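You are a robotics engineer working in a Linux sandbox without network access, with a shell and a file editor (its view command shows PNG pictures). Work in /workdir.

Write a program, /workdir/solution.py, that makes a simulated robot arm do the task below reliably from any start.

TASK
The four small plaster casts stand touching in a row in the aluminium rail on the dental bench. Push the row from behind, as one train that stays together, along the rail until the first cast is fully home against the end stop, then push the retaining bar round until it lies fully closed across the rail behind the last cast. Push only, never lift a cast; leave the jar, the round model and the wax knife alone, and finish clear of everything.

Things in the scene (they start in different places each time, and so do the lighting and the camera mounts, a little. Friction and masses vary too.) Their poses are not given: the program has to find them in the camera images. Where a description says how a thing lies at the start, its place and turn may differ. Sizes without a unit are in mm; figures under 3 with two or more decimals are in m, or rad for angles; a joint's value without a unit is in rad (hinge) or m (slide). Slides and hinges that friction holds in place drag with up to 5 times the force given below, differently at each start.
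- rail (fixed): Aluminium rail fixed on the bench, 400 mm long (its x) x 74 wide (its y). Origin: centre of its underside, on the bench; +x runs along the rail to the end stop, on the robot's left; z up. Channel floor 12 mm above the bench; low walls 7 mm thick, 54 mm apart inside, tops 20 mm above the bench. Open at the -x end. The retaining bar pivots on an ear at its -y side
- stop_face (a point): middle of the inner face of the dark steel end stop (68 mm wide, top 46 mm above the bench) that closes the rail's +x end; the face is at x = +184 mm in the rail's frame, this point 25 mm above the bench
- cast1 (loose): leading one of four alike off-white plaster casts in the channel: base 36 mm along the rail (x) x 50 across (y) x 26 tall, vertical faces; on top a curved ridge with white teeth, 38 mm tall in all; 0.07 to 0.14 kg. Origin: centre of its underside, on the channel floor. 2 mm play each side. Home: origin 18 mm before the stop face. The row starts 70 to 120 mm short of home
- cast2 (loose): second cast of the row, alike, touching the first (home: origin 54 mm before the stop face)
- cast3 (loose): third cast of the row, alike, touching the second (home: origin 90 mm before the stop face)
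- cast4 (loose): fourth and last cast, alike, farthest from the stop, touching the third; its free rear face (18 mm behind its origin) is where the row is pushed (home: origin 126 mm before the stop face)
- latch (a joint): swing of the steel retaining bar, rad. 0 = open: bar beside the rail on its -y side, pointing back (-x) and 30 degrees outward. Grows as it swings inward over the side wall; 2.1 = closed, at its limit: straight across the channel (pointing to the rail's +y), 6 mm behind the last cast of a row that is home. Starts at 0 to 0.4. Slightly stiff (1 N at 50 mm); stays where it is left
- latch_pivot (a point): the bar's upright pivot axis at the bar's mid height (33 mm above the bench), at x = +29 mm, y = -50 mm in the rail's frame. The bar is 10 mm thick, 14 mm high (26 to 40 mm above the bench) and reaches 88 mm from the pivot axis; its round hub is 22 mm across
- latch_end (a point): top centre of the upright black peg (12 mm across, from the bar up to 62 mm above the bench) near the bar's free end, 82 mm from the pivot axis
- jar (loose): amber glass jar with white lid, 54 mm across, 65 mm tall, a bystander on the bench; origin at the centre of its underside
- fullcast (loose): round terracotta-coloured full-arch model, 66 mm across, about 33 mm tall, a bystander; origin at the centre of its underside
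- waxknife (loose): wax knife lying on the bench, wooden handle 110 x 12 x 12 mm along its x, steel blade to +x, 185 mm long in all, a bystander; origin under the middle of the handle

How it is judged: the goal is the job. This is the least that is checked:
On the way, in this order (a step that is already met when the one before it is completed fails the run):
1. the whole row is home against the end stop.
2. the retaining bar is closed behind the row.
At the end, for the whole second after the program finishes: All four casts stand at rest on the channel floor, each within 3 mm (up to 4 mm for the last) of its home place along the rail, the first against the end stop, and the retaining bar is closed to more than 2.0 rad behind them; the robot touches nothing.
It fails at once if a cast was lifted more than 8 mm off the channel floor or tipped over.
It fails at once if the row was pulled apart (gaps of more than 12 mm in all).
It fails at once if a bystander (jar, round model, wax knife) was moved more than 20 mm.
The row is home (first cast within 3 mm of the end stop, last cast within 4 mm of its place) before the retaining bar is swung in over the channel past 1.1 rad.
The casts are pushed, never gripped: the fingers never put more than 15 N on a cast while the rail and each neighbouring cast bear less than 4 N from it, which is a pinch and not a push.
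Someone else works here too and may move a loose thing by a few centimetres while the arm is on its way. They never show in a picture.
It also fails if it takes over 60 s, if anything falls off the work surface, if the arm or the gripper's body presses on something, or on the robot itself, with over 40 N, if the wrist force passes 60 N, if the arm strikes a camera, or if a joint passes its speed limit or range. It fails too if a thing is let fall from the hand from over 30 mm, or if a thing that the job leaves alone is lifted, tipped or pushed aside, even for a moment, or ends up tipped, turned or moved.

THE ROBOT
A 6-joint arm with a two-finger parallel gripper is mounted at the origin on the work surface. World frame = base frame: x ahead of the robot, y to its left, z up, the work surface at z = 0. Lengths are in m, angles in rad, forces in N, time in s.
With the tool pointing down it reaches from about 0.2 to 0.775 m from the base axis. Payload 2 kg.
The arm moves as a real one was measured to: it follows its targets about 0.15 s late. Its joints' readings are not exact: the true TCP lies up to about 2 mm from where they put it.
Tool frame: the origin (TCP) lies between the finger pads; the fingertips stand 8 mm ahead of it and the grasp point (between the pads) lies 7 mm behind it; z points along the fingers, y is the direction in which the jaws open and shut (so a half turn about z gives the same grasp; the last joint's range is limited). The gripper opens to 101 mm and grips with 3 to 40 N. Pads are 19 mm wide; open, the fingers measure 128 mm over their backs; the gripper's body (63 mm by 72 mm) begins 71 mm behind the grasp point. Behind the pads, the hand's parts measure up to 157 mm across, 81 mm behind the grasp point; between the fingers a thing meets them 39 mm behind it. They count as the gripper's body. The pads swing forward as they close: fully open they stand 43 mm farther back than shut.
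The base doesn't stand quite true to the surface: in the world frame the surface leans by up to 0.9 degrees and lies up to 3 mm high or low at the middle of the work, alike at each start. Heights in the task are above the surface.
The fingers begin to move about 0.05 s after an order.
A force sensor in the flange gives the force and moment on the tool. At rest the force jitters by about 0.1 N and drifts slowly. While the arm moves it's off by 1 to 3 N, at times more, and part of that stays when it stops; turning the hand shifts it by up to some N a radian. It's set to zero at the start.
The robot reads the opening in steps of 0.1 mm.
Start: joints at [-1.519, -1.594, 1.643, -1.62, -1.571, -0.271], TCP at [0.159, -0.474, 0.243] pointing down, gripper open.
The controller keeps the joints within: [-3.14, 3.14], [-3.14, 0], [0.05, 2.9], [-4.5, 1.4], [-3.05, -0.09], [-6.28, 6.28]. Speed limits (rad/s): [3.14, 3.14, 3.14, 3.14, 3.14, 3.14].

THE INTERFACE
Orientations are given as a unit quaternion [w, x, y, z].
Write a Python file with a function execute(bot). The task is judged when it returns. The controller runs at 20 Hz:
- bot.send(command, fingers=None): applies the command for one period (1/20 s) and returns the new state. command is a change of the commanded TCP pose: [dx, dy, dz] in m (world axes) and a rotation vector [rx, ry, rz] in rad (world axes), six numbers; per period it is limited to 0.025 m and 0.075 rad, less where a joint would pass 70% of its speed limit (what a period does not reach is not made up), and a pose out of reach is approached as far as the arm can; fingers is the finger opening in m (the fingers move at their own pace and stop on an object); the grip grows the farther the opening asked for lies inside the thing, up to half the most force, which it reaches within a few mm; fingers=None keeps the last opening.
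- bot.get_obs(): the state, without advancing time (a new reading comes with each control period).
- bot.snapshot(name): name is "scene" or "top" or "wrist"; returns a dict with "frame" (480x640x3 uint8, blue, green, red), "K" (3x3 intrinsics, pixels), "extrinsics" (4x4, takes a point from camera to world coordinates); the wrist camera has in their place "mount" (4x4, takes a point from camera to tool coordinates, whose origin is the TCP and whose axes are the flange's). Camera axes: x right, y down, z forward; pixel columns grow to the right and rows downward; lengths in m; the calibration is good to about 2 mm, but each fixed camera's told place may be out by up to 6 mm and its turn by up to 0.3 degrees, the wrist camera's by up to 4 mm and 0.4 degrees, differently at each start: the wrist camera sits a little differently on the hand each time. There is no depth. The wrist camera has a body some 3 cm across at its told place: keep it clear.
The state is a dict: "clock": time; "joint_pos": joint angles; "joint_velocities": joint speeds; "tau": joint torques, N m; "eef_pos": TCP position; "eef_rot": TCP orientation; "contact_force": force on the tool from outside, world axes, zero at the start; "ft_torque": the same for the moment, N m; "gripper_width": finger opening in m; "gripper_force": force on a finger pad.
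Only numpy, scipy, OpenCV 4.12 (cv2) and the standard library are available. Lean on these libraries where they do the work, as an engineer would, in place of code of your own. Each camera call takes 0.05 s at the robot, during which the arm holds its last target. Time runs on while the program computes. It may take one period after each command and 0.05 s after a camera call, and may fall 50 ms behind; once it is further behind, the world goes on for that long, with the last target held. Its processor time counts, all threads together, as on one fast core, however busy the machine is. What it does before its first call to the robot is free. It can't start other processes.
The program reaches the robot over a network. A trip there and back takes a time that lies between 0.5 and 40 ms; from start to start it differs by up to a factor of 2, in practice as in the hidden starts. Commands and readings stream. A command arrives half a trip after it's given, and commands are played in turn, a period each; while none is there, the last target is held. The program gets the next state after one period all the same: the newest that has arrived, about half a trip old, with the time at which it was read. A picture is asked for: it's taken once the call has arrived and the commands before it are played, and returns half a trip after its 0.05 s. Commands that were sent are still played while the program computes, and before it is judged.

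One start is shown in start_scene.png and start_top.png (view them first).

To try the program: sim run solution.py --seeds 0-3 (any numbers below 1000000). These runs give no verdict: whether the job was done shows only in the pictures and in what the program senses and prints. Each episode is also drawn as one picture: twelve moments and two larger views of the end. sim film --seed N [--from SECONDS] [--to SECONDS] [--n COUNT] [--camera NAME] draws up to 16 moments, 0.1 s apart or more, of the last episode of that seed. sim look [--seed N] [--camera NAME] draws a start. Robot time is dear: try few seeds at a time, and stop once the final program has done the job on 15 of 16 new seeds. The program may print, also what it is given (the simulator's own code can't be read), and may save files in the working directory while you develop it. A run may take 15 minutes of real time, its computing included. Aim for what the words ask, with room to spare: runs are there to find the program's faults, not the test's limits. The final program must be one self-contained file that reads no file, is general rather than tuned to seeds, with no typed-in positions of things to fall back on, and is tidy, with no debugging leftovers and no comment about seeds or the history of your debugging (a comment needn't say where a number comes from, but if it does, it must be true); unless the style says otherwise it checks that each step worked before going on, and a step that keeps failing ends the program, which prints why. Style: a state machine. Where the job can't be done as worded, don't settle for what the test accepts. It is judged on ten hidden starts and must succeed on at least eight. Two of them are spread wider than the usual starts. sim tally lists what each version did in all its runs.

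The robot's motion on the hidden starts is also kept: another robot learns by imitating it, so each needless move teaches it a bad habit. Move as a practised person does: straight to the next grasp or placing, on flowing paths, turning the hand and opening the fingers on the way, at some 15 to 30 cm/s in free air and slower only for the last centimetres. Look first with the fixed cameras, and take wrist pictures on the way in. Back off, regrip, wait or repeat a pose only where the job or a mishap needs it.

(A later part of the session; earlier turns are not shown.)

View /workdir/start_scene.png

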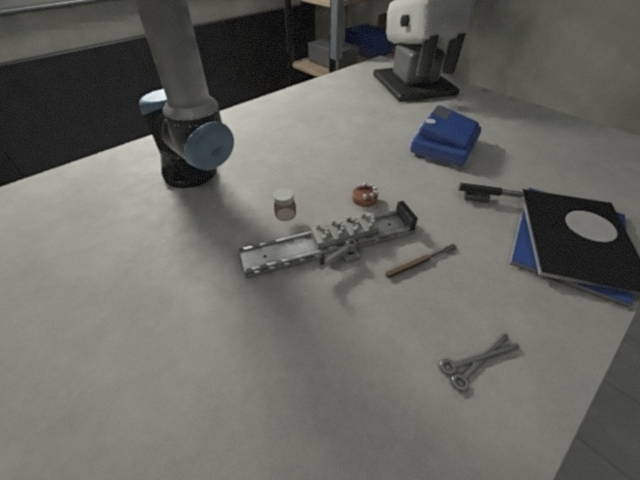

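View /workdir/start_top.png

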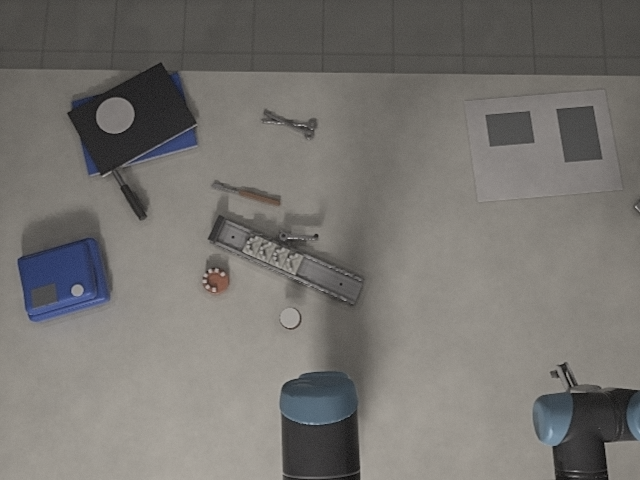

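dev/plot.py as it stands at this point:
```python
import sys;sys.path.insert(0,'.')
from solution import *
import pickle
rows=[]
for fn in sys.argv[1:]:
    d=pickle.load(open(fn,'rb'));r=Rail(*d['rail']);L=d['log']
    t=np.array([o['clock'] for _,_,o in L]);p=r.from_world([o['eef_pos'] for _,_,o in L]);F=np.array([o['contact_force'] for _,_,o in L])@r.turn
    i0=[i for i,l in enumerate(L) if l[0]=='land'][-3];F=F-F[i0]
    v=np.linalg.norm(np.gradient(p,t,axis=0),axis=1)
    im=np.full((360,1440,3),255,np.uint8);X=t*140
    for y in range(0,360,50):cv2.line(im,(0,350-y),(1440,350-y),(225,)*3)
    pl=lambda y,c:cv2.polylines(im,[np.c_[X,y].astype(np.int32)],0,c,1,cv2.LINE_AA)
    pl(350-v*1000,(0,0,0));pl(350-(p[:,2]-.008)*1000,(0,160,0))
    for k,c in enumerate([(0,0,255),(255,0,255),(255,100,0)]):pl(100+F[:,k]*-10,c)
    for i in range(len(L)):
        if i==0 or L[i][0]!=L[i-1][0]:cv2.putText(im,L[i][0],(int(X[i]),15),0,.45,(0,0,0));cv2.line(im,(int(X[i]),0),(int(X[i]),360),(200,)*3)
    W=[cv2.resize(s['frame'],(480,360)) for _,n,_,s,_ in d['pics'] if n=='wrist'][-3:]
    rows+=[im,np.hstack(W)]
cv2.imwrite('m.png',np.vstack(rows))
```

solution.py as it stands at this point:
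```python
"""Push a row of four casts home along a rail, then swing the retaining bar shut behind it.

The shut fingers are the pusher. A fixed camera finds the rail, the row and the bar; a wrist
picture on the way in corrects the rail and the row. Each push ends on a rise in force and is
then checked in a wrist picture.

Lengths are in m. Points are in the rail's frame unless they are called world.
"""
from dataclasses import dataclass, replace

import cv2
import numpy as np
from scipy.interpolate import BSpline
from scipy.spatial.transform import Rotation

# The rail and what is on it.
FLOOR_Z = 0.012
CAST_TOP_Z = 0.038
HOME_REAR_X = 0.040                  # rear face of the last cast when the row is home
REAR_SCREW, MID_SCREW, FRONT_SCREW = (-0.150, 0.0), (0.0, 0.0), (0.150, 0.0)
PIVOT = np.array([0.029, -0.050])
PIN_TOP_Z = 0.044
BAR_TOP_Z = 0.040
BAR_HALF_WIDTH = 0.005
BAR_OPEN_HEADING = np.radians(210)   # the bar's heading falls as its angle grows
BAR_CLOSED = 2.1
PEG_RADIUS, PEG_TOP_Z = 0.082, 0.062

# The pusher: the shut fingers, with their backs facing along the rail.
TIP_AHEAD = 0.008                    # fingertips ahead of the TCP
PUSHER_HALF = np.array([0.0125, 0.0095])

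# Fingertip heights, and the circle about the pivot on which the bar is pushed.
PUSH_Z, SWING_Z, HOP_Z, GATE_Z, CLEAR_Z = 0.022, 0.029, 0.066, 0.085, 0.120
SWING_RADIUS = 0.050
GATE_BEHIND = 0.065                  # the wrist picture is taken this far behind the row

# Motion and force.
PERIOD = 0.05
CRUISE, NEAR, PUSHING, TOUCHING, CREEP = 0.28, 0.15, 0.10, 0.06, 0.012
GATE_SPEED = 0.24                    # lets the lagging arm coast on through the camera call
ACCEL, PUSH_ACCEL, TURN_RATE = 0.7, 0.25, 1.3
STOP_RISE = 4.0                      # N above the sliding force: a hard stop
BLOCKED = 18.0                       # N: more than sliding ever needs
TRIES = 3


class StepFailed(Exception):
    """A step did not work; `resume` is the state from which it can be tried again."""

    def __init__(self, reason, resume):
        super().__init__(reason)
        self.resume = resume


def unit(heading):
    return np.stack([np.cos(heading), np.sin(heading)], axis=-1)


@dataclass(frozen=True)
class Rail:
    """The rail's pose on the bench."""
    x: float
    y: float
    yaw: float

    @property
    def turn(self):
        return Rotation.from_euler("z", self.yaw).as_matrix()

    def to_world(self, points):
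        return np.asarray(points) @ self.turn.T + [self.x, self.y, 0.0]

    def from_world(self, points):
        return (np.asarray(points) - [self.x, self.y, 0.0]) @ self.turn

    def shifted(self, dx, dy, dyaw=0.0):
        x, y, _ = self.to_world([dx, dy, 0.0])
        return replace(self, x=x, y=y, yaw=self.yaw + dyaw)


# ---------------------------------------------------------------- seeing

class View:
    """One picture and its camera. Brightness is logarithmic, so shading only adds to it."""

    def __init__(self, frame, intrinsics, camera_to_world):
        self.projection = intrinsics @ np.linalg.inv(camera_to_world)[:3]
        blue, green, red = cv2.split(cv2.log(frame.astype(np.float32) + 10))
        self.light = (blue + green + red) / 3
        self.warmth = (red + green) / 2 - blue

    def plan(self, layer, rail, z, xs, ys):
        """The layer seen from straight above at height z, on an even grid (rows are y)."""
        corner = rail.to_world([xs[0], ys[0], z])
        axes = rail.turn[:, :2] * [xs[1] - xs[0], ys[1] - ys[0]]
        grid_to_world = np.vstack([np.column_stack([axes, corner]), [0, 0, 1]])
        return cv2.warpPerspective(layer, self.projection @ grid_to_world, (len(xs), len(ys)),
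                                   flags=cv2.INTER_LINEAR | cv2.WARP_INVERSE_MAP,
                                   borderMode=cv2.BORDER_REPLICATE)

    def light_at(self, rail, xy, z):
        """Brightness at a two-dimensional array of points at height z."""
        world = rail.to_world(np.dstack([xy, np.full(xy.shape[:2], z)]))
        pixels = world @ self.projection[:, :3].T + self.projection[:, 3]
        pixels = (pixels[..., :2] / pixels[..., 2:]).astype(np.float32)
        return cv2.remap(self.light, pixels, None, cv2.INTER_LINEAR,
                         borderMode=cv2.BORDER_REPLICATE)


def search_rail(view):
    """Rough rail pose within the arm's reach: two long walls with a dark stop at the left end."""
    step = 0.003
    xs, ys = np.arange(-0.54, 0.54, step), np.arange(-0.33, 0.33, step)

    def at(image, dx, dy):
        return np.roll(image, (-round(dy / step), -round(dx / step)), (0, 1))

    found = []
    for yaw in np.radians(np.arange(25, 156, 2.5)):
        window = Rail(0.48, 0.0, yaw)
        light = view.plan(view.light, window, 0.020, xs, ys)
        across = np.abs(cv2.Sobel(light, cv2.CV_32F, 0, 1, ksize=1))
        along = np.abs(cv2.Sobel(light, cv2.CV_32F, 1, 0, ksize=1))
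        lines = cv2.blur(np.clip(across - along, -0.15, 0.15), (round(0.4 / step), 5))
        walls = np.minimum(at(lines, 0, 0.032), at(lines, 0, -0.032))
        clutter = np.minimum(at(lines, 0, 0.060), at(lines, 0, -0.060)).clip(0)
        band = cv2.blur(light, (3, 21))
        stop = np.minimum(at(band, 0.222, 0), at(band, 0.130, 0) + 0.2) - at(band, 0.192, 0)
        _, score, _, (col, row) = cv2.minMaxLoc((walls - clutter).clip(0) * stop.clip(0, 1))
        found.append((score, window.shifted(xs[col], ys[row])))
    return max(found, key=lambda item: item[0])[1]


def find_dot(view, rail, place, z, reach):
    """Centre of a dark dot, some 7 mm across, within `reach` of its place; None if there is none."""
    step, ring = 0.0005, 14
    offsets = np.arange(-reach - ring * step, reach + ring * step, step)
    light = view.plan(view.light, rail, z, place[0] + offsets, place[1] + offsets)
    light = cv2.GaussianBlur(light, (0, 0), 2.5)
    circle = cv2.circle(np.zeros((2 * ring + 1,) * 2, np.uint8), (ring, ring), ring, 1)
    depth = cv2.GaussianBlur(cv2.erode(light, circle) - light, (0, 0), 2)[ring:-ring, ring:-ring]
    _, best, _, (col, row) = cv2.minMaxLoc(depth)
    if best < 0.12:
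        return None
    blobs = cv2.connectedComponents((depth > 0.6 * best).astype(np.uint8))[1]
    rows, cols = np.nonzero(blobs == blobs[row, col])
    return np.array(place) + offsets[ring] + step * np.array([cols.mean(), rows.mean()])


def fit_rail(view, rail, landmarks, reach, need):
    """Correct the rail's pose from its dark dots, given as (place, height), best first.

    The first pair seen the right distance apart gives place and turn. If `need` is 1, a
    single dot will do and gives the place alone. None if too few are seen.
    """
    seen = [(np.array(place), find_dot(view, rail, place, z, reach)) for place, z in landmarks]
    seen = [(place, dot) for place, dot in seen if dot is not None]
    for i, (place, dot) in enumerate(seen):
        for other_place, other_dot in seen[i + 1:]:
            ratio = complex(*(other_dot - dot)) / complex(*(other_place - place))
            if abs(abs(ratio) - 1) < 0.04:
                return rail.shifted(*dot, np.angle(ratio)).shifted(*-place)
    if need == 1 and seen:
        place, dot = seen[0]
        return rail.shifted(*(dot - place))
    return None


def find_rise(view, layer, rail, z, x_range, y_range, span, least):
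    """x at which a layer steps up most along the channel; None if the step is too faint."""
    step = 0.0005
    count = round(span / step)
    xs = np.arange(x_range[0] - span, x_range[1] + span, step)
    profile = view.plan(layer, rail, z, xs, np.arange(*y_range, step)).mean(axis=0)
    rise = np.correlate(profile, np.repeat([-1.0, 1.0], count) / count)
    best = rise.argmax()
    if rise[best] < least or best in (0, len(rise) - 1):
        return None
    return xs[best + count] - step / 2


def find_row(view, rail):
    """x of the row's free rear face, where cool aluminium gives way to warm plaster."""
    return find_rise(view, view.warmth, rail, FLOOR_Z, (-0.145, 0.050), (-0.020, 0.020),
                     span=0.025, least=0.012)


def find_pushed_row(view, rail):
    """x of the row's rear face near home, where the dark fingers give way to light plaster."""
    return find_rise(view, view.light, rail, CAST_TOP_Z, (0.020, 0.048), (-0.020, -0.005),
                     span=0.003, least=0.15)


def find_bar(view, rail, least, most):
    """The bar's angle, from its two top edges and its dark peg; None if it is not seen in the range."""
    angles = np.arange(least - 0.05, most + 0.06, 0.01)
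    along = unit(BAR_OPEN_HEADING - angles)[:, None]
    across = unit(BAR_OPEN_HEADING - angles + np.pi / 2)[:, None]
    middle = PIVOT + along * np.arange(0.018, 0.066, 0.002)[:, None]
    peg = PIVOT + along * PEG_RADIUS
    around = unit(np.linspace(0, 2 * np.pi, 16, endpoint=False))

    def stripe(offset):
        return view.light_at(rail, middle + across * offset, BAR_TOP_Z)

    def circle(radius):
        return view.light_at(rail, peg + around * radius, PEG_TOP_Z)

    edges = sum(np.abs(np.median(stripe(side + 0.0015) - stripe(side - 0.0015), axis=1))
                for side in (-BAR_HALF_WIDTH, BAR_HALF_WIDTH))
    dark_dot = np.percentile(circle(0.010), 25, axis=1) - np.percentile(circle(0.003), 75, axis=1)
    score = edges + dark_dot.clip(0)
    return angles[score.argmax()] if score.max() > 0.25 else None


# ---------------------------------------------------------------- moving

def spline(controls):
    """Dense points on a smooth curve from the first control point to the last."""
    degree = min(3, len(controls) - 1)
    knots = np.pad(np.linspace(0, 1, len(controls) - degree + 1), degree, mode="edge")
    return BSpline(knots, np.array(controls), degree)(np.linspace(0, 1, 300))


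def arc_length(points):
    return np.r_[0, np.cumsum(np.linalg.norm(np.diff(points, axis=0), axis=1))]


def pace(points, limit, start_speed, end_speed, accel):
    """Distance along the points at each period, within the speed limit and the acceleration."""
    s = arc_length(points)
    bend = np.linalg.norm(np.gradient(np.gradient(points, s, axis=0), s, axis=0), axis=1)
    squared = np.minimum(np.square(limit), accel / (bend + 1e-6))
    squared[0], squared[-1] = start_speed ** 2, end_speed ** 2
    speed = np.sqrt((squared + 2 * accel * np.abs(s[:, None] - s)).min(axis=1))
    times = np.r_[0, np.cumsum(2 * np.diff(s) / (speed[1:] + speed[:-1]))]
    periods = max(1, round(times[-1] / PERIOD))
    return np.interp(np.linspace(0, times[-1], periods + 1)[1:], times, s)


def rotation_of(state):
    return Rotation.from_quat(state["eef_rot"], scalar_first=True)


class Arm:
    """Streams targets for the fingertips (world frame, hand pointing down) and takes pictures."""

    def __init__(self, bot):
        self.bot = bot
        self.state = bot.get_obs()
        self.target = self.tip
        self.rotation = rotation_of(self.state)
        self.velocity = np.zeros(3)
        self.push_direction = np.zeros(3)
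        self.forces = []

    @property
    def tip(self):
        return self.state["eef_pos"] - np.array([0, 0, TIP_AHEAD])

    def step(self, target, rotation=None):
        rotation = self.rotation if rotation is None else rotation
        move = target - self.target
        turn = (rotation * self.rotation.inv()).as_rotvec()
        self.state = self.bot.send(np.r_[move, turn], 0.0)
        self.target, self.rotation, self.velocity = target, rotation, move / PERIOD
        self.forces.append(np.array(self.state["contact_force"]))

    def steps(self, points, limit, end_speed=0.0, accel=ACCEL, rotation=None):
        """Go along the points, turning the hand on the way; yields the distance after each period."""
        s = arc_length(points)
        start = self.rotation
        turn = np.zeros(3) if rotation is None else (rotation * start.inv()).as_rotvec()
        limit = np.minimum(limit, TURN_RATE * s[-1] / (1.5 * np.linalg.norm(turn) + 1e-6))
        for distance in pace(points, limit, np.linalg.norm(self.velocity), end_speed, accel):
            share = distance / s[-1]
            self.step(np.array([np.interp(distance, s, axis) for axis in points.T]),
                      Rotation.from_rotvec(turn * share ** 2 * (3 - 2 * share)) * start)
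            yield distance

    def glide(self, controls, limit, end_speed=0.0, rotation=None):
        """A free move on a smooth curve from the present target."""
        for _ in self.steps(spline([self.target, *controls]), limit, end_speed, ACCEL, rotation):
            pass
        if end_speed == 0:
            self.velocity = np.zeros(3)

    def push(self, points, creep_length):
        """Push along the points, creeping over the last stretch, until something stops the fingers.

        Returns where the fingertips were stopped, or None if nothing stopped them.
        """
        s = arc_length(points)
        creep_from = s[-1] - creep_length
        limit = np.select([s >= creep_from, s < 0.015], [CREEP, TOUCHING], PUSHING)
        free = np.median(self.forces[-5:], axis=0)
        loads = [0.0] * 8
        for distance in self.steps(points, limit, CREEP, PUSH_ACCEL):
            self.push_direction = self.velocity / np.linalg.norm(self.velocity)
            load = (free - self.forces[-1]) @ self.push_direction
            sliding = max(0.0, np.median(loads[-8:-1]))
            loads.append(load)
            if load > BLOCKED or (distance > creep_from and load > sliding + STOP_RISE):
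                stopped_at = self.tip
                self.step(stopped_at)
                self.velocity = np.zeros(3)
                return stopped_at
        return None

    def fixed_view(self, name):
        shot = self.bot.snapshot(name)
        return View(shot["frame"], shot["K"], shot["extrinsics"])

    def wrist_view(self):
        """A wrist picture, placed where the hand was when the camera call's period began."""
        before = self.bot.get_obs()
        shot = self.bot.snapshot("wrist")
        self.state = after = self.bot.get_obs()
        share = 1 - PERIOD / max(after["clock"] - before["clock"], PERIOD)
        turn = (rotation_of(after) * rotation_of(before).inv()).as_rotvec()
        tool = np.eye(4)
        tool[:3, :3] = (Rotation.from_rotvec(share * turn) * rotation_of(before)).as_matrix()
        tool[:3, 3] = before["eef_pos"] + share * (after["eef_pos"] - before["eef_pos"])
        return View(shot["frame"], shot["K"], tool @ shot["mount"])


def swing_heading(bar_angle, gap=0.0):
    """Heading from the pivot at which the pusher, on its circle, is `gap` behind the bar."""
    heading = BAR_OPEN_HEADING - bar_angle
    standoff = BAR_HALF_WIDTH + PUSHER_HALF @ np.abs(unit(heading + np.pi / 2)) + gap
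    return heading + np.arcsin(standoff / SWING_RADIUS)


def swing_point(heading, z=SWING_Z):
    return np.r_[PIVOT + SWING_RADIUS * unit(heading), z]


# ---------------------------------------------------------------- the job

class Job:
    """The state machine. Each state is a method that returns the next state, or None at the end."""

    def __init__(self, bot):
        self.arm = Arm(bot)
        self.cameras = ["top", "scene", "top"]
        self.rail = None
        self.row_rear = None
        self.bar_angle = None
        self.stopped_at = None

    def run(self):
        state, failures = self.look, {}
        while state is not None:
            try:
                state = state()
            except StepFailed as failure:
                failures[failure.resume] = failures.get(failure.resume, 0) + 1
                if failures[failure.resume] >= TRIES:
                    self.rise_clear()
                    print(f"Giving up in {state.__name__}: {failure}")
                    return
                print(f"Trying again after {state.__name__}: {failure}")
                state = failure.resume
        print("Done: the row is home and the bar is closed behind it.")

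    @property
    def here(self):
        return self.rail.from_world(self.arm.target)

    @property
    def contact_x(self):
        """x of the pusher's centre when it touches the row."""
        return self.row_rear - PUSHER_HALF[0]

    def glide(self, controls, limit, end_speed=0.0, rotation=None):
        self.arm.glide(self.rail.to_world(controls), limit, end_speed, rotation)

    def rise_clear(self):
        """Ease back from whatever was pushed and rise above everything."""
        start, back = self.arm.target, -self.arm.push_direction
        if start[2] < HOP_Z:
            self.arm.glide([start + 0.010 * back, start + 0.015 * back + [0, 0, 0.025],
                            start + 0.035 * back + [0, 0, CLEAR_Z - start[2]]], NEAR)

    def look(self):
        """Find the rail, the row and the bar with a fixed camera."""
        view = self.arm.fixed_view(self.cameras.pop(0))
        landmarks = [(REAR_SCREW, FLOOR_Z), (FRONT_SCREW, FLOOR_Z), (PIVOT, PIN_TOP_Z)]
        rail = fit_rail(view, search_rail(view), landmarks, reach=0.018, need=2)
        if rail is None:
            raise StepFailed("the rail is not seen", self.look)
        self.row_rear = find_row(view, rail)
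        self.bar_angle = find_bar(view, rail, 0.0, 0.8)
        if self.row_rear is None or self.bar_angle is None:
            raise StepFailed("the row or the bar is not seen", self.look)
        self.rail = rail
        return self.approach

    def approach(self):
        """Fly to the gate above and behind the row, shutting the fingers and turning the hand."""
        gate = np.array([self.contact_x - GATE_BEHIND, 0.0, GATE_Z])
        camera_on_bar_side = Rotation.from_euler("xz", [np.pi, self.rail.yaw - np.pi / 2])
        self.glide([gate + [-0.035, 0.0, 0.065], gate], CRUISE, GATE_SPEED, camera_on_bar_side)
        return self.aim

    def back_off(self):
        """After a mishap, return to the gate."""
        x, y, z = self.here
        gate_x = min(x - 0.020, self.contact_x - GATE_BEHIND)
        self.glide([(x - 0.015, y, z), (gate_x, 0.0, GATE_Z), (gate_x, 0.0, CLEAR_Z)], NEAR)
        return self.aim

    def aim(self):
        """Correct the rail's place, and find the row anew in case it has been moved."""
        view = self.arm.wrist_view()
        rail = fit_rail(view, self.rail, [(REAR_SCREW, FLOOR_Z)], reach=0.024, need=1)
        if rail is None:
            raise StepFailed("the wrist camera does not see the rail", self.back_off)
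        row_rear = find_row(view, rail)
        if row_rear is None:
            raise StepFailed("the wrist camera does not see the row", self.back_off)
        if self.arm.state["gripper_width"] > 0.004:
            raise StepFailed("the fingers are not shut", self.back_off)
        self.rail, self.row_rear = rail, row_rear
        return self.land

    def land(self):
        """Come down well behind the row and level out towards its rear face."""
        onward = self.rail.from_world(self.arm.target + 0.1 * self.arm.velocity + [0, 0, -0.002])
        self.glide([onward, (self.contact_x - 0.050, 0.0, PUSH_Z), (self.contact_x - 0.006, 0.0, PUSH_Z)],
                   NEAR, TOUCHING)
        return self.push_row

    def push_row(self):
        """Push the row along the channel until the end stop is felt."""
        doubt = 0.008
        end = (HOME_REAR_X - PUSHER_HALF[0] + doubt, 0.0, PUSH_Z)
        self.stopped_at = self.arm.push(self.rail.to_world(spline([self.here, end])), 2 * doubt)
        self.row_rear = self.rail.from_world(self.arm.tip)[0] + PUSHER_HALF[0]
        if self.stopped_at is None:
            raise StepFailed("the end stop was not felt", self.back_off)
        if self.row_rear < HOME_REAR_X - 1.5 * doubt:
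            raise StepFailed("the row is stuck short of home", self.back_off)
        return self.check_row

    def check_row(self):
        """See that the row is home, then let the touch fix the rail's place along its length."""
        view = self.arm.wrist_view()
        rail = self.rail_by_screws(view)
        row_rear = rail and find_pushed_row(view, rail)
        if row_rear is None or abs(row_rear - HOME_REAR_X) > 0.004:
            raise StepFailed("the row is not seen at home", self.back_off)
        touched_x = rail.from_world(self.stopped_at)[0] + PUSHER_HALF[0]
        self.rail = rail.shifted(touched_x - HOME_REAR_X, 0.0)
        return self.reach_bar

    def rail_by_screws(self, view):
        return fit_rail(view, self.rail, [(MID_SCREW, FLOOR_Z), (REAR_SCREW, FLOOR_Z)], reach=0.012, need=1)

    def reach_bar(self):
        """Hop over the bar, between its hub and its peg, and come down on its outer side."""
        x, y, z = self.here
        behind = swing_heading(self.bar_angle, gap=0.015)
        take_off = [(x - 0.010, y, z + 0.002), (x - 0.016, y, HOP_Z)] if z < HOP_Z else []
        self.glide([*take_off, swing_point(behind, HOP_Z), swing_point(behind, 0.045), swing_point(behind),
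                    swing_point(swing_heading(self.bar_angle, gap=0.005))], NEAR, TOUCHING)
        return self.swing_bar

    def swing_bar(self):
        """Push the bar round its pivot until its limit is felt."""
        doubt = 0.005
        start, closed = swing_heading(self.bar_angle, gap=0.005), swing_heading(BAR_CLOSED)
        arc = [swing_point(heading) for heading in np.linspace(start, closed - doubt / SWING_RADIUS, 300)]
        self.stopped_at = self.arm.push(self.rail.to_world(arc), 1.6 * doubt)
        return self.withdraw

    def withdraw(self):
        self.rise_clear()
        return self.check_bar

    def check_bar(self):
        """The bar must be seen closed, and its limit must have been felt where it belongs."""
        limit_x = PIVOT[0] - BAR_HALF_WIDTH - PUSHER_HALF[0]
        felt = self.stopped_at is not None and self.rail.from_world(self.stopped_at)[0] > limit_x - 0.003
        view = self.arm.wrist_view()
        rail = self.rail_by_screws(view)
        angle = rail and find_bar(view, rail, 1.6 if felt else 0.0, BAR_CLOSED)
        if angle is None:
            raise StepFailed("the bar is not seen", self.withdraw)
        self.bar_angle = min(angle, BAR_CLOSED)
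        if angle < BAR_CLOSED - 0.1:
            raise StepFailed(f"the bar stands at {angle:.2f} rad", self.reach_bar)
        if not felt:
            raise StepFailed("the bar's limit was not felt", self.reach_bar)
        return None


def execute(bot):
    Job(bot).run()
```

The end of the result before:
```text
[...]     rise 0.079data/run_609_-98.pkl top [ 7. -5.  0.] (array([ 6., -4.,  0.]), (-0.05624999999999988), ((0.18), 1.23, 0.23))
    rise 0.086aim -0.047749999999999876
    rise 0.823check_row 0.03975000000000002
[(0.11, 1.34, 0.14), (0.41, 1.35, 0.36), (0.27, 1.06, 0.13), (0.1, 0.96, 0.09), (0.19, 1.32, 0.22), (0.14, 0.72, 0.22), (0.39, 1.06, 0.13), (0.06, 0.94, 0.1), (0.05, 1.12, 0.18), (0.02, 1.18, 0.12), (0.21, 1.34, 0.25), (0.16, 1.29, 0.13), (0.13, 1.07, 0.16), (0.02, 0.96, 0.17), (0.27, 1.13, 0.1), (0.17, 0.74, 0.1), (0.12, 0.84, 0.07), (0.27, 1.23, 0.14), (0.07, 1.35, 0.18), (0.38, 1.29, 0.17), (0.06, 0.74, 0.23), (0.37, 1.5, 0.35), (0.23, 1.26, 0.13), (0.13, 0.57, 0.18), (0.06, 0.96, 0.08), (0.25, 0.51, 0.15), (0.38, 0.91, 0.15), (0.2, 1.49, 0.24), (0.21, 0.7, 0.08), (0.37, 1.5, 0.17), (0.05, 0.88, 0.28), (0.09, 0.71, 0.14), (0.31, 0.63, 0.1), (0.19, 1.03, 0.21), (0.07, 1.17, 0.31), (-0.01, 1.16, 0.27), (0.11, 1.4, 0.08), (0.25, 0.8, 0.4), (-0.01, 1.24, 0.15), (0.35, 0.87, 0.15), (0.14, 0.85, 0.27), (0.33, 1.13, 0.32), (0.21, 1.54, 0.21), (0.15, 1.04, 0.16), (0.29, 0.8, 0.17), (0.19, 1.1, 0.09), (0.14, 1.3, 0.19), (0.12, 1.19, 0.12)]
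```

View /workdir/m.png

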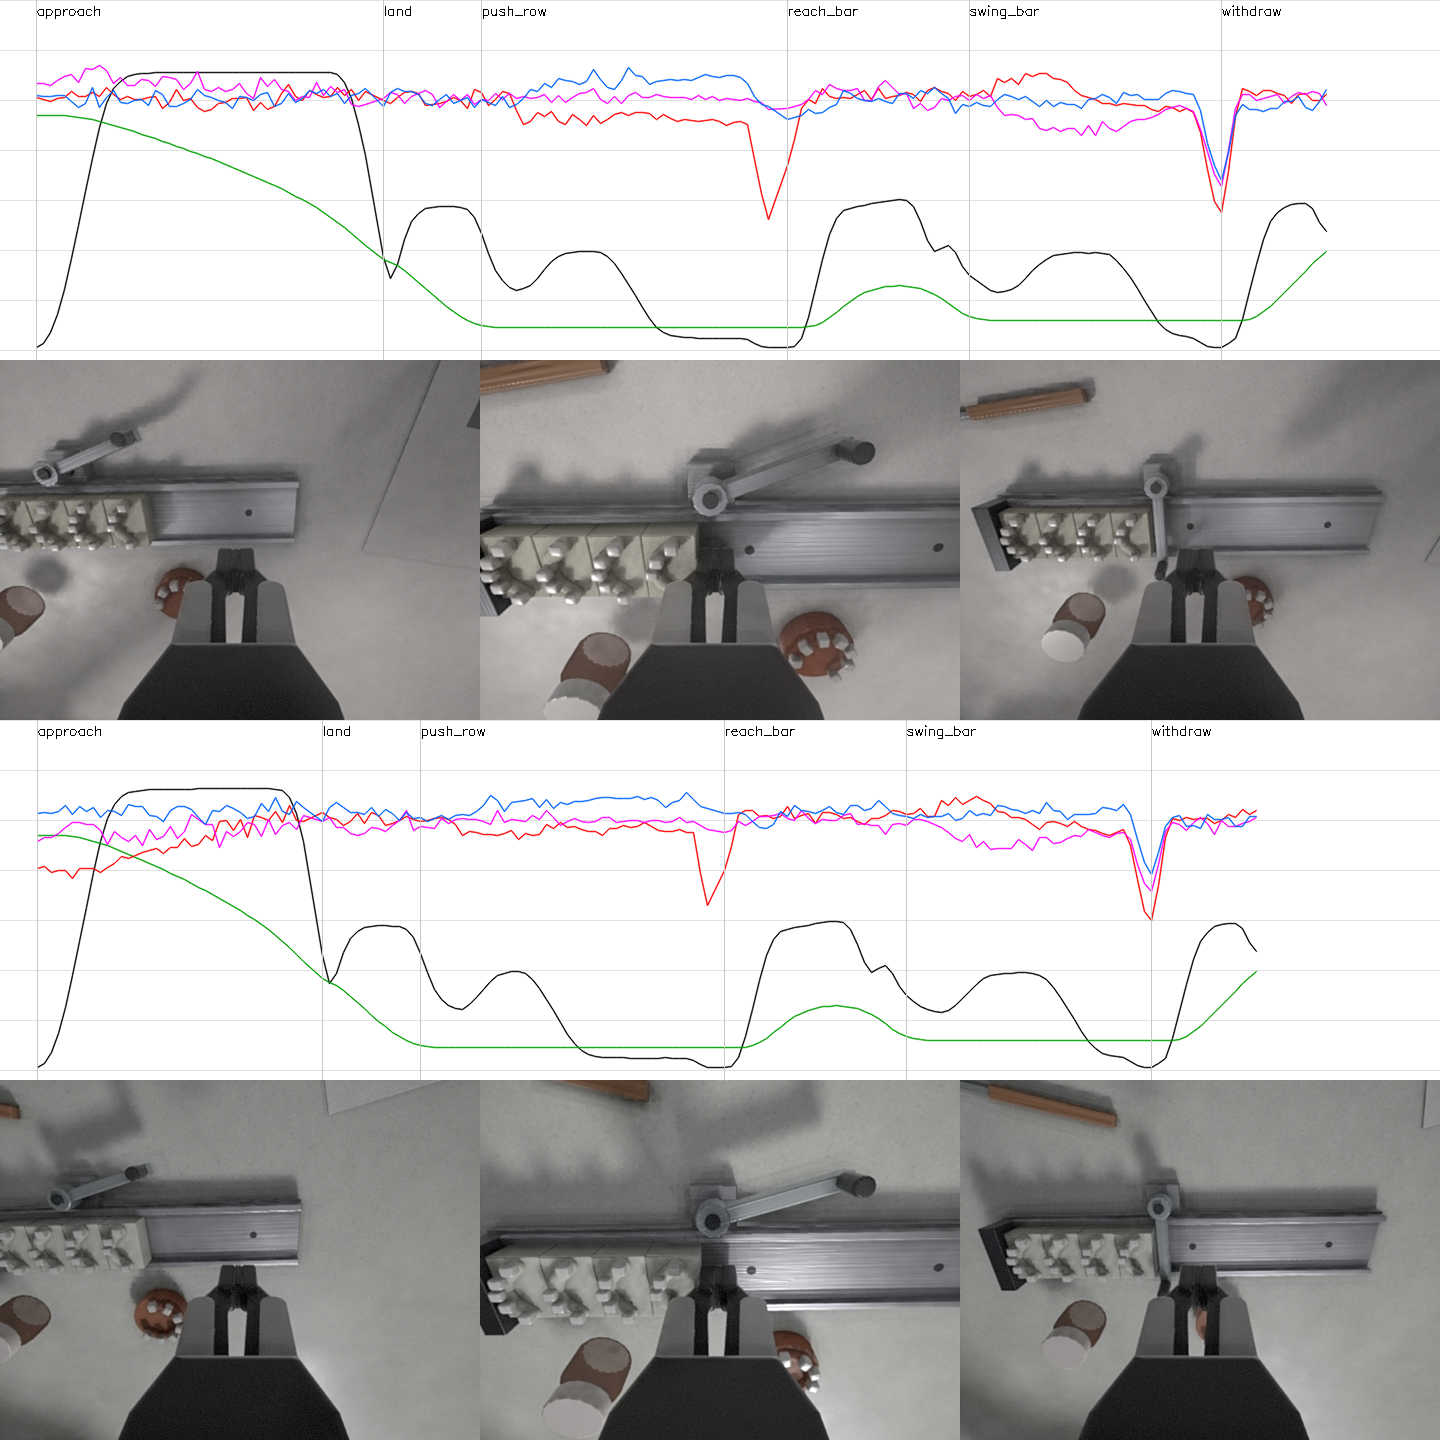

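```bash
cd /workdir; python3 - <<'E'
s=open('solution.py').read()
def rep(a,b):
    global s
    assert s.count(a)==1,a
    s=s.replace(a,b)
rep("GATE_SPEED = 0.24                    # lets the lagging arm coast on through the camera call\n","")
rep("0.066, 0.085, 0.120","0.066, 0.095, 0.120")
rep("GATE_BEHIND = 0.065                  # the wrist picture is taken this far behind the row\n",
"""
# The gate, where the wrist picture is taken, lies a run-up behind the row: the longest within easy reach.
RUN_UPS = (0.070, 0.060, 0.050, 0.040)
EASY_REACH = 0.72
""")
rep('''    def push(self, points''','''    def lead(self):
        """Put the target ahead by a camera call's length, so that the arm coasts through the call."""
        velocity = self.velocity
        self.step(self.target + 2 * PERIOD * velocity)
        self.velocity = velocity

    def push(self, points''')
rep('''    def glide(self, controls, limit, end_speed=0.0, rotation=None):
        self.arm''','''    @property
    def run_up(self):
        gates = self.rail.to_world([(self.contact_x - length, 0.0, 0.0) for length in RUN_UPS])
        return max([length for length, gate in zip(RUN_UPS, gates) if np.linalg.norm(gate) < EASY_REACH],
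                   default=RUN_UPS[-1])

    def glide(self, controls, limit, end_speed=0.0, rotation=None):
        self.arm''')
rep("gate = np.array([self.contact_x - GATE_BEHIND,","gate = np.array([self.contact_x - self.run_up,")
rep("CRUISE, GATE_SPEED, camera_on_bar_side)\n","CRUISE, NEAR, camera_on_bar_side)\n        self.arm.lead()\n")
rep("gate + [-0.035, 0.0, 0.065]","gate + [-0.035, 0.0, 0.060]")
rep("self.contact_x - GATE_BEHIND)","self.contact_x - self.run_up)")
rep('''        onward = self.rail.from_world(self.arm.target + 0.1 * self.arm.velocity + [0, 0, -0.002])
        self.glide([onward, (self.contact_x - 0.050, 0.0, PUSH_Z), (self.contact_x - 0.006, 0.0, PUSH_Z)],
                   NEAR, TOUCHING)
''','''        onward = self.rail.from_world(self.arm.target + 0.15 * self.arm.velocity + [0, 0, -0.002])
        touch_down = (self.contact_x - 0.7 * self.run_up, 0.0, PUSH_Z)
        self.glide([onward, touch_down, (self.contact_x - 0.006, 0.0, PUSH_Z)], NEAR, TOUCHING)
''')
open('solution.py','w').write(s)
E
cat > dev/faults.py <<'E'

_ap=Job.approach
def approach(s):
    s.row_rear+=0.035   # as if the row were moved back after the first picture
    return _ap(s)
Job.approach=approach
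_push=Arm.push;_n=[0]
def push(s,pts,c):
    _n[0]+=1
    if _n[0] in(1,3): # the first push of each kind stops short
        _push(s,pts[:200],0.003);s.velocity=np.zeros(3)
        for i in range(5):s.step(s.target)
        return s.tip
    return _push(s,pts,c)
Arm.push=push
E
cat solution.py dev/wrap.py dev/faults.py > dev/recf.py; sim run dev/recf.py --seeds 8; cat solution.py dev/wrap.py > dev/rec.py; sim run dev/rec.py --seeds 4
```

```text
seed 8: ran (19.62 s, 0.07 s of it while the program computed)
  peaks (forces smoothed over 0.04 s; joint_speed as a share of its limit): {'wrist_N': 13.44, 'joint_speed': 0.25}
  printed:
    scene cam [ 0.841 -0.228  0.507]
        fit_rail [410.6 184.9 103. ]
        find_row -0.0407
        find_bar 0.38
        fit_rail [407.4 186.8 103. ]
        find_row -0.0367
    push_row 4.97 [ 4.8 -0.2 22.2]
    Trying again after push_row: the row is stuck short of home
        fit_rail [407.9 186.1 103. ]
        find_row 0.0208
    push_row 8.37 [26.6 -0.2 22.2]
        fit_rail [406.4 187.  103.6]
        find_pushed_row 0.0398
    swing_bar 11.11 [-10.2 -19.5  29.5]
        fit_rail [406.3 186.  103.3]
        find_bar 0.55
    Trying again after check_bar: the bar stands at 0.55 rad
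    swing_bar 14.16 [ 2.8 -8.4 29.5]
        fit_rail [405.8 186.5 103.7]
        find_bar 0.62
    Trying again after check_bar: the bar stands at 0.62 rad
    swing_bar 17.31 [ 6.9 -5.5 29.2]
        fit_rail [406.1 186.7 103.6]
        find_bar 2.02
    Giving up in check_bar: the bar's limit was not felt
    end 18.3
    /workdir/data/run_406_184.pkl
seed 8 drawn, picture: /workdir/pics/film_11_8.png
1 run
seed 4: ran (10.62 s, 0.07 s of it while the program computed)
  peaks (forces smoothed over 0.04 s; joint_speed as a share of its limit): {'wrist_N': 15.3, 'joint_speed': 0.21}
  printed:
    scene cam [ 0.824 -0.212  0.533]
        fit_rail [493.5  47.3  70.4]
        find_row -0.0537
        find_bar 0.3
        fit_rail [498.7  46.3  70.4]
        find_row -0.0517
    push_row 5.17 [26.6 -0.2 22.1]
        fit_rail [498.9  47.1  71.9]
        find_pushed_row 0.0383
    swing_bar 8.32 [11.7 -3.6 29.3]
        fit_rail [497.6  46.6  71.8]
        find_bar 2.05
    Done: the row is home and the bar is closed behind it.
    end 9.3083
    /workdir/data/run_498_45.pkl
seed 4 drawn, picture: /workdir/pics/film_12_4.png
1 run
```

```bash
cd /workdir; python3 - <<'E'
s=open('solution.py').read()
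def rep(a,b):
    global s
    assert s.count(a)==1,a
    s=s.replace(a,b)
rep('''STOP_RISE = 4.0                      # N above the sliding force: a hard stop
''','''STOP_RISE, STOP_LEAST = 4.0, 7.0     # N: a hard stop is this much above the sliding force, and at least this
''')
rep('''        creep_from = s[-1] - creep_length
        limit = np.select([s >= creep_from, s < 0.015]''','''        limit = np.select([s >= s[-1] - creep_length, s < 0.015]''')
rep("for distance in self.steps(points, limit, CREEP, PUSH_ACCEL):","for _ in self.steps(points, limit, CREEP, PUSH_ACCEL):")
rep('''            sliding = max(0.0, np.median(loads[-8:-1]))
            loads.append(load)
            if load > BLOCKED or (distance > creep_from and load > sliding + STOP_RISE):
''','''            stop_load = max(np.median(loads[-8:-1]) + STOP_RISE, STOP_LEAST)
            loads.append(load)
            creeping = np.linalg.norm(points[-1] - self.tip) < creep_length
            if load > (min(stop_load, BLOCKED) if creeping else BLOCKED):
''')
rep("yields the distance after each period","yields after each period")
rep("            yield distance\n","            yield\n")
rep('''def swing_point(''','''def pushed_angle(point):
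    """The bar's angle when it touches the pusher at this point on its circle."""
    angles = np.arange(0.0, BAR_CLOSED + 0.1, 0.01)
    misses = [np.linalg.norm(swing_point(swing_heading(angle))[:2] - point[:2]) for angle in angles]
    return angles[np.argmin(misses)]


def swing_point(''')
a=s.index('        limit_x = PIVOT');b=s.index('def execute')
s=s[:a]+'''        felt = 0.0 if self.stopped_at is None else pushed_angle(self.rail.from_world(self.stopped_at))
        view = self.arm.wrist_view()
        rail = self.rail_by_screws(view)
        seen = rail and find_bar(view, rail, max(felt - 0.3, 0.0), BAR_CLOSED)
        if seen is None:
            raise StepFailed("the bar is not seen", self.withdraw)
        self.bar_angle = min(seen, BAR_CLOSED)
        if seen < BAR_CLOSED - 0.12:
            raise StepFailed(f"the bar stands at {seen:.2f} rad", self.reach_bar)
        if felt < BAR_CLOSED - 0.05:
            raise StepFailed("the bar's limit was not felt", self.reach_bar)
        return None


'''+s[b:]
# keep helper order readable
a=s.index('def pushed_angle');b=s.index('def swing_point(');c=s.index('# ---------------------------------------------------------------- the job')
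s=s[:a]+s[b:c]+s[a:b]+s[c:]
open('solution.py','w').write(s)
E
python3 -c "
from solution import *
import time;t=time.time();print([pushed_angle(np.array(p)/1e3) for p in[(11.7,-3.3),(-10.2,-19.5),(2.8,-8.4),(6.9,-5.5)]],(time.time()-t)/4)"
cat solution.py dev/wrap.py dev/faults.py > dev/recf.py; sim run dev/recf.py --seeds 8; python3 dev/plot.py data/run_498_45.pkl $(ls -t data/run* | head -1)
```

View /workdir/m.png

```text
[np.float64(2.1), np.float64(1.61), np.float64(1.92), np.float64(2.0100000000000002)] 0.003831326961517334
seed 8: ran (16.42 s, 0.07 s of it while the program computed)
  peaks (forces smoothed over 0.04 s; joint_speed as a share of its limit): {'wrist_N': 16.23, 'joint_speed': 0.25}
  printed:
    scene cam [ 0.841 -0.228  0.507]
        fit_rail [410.6 184.9 103. ]
        find_row -0.0407
        find_bar 0.38
        fit_rail [407.4 186.8 103. ]
        find_row -0.0367
    push_row 4.97 [ 4.8 -0.2 22.2]
    Trying again after push_row: the row is stuck short of home
        fit_rail [407.9 186.1 103. ]
        find_row 0.0208
    push_row 8.37 [26.6 -0.2 22.2]
        fit_rail [406.4 187.  103.6]
        find_pushed_row 0.0398
    swing_bar 11.11 [-10.2 -19.5  29.5]
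        fit_rail [406.3 186.  103.3]
        find_bar 1.64
    Trying again after check_bar: the bar stands at 1.64 rad
    swing_bar 14.11 [11.8 -3.6 29.4]
        fit_rail [406.1 186.5 103.6]
        find_bar 2.08
    Done: the row is home and the bar is closed behind it.
    end 15.1083
    /workdir/data/run_406_184.pkl
seed 8 drawn, picture: /workdir/pics/film_13_8.png
1 run
```

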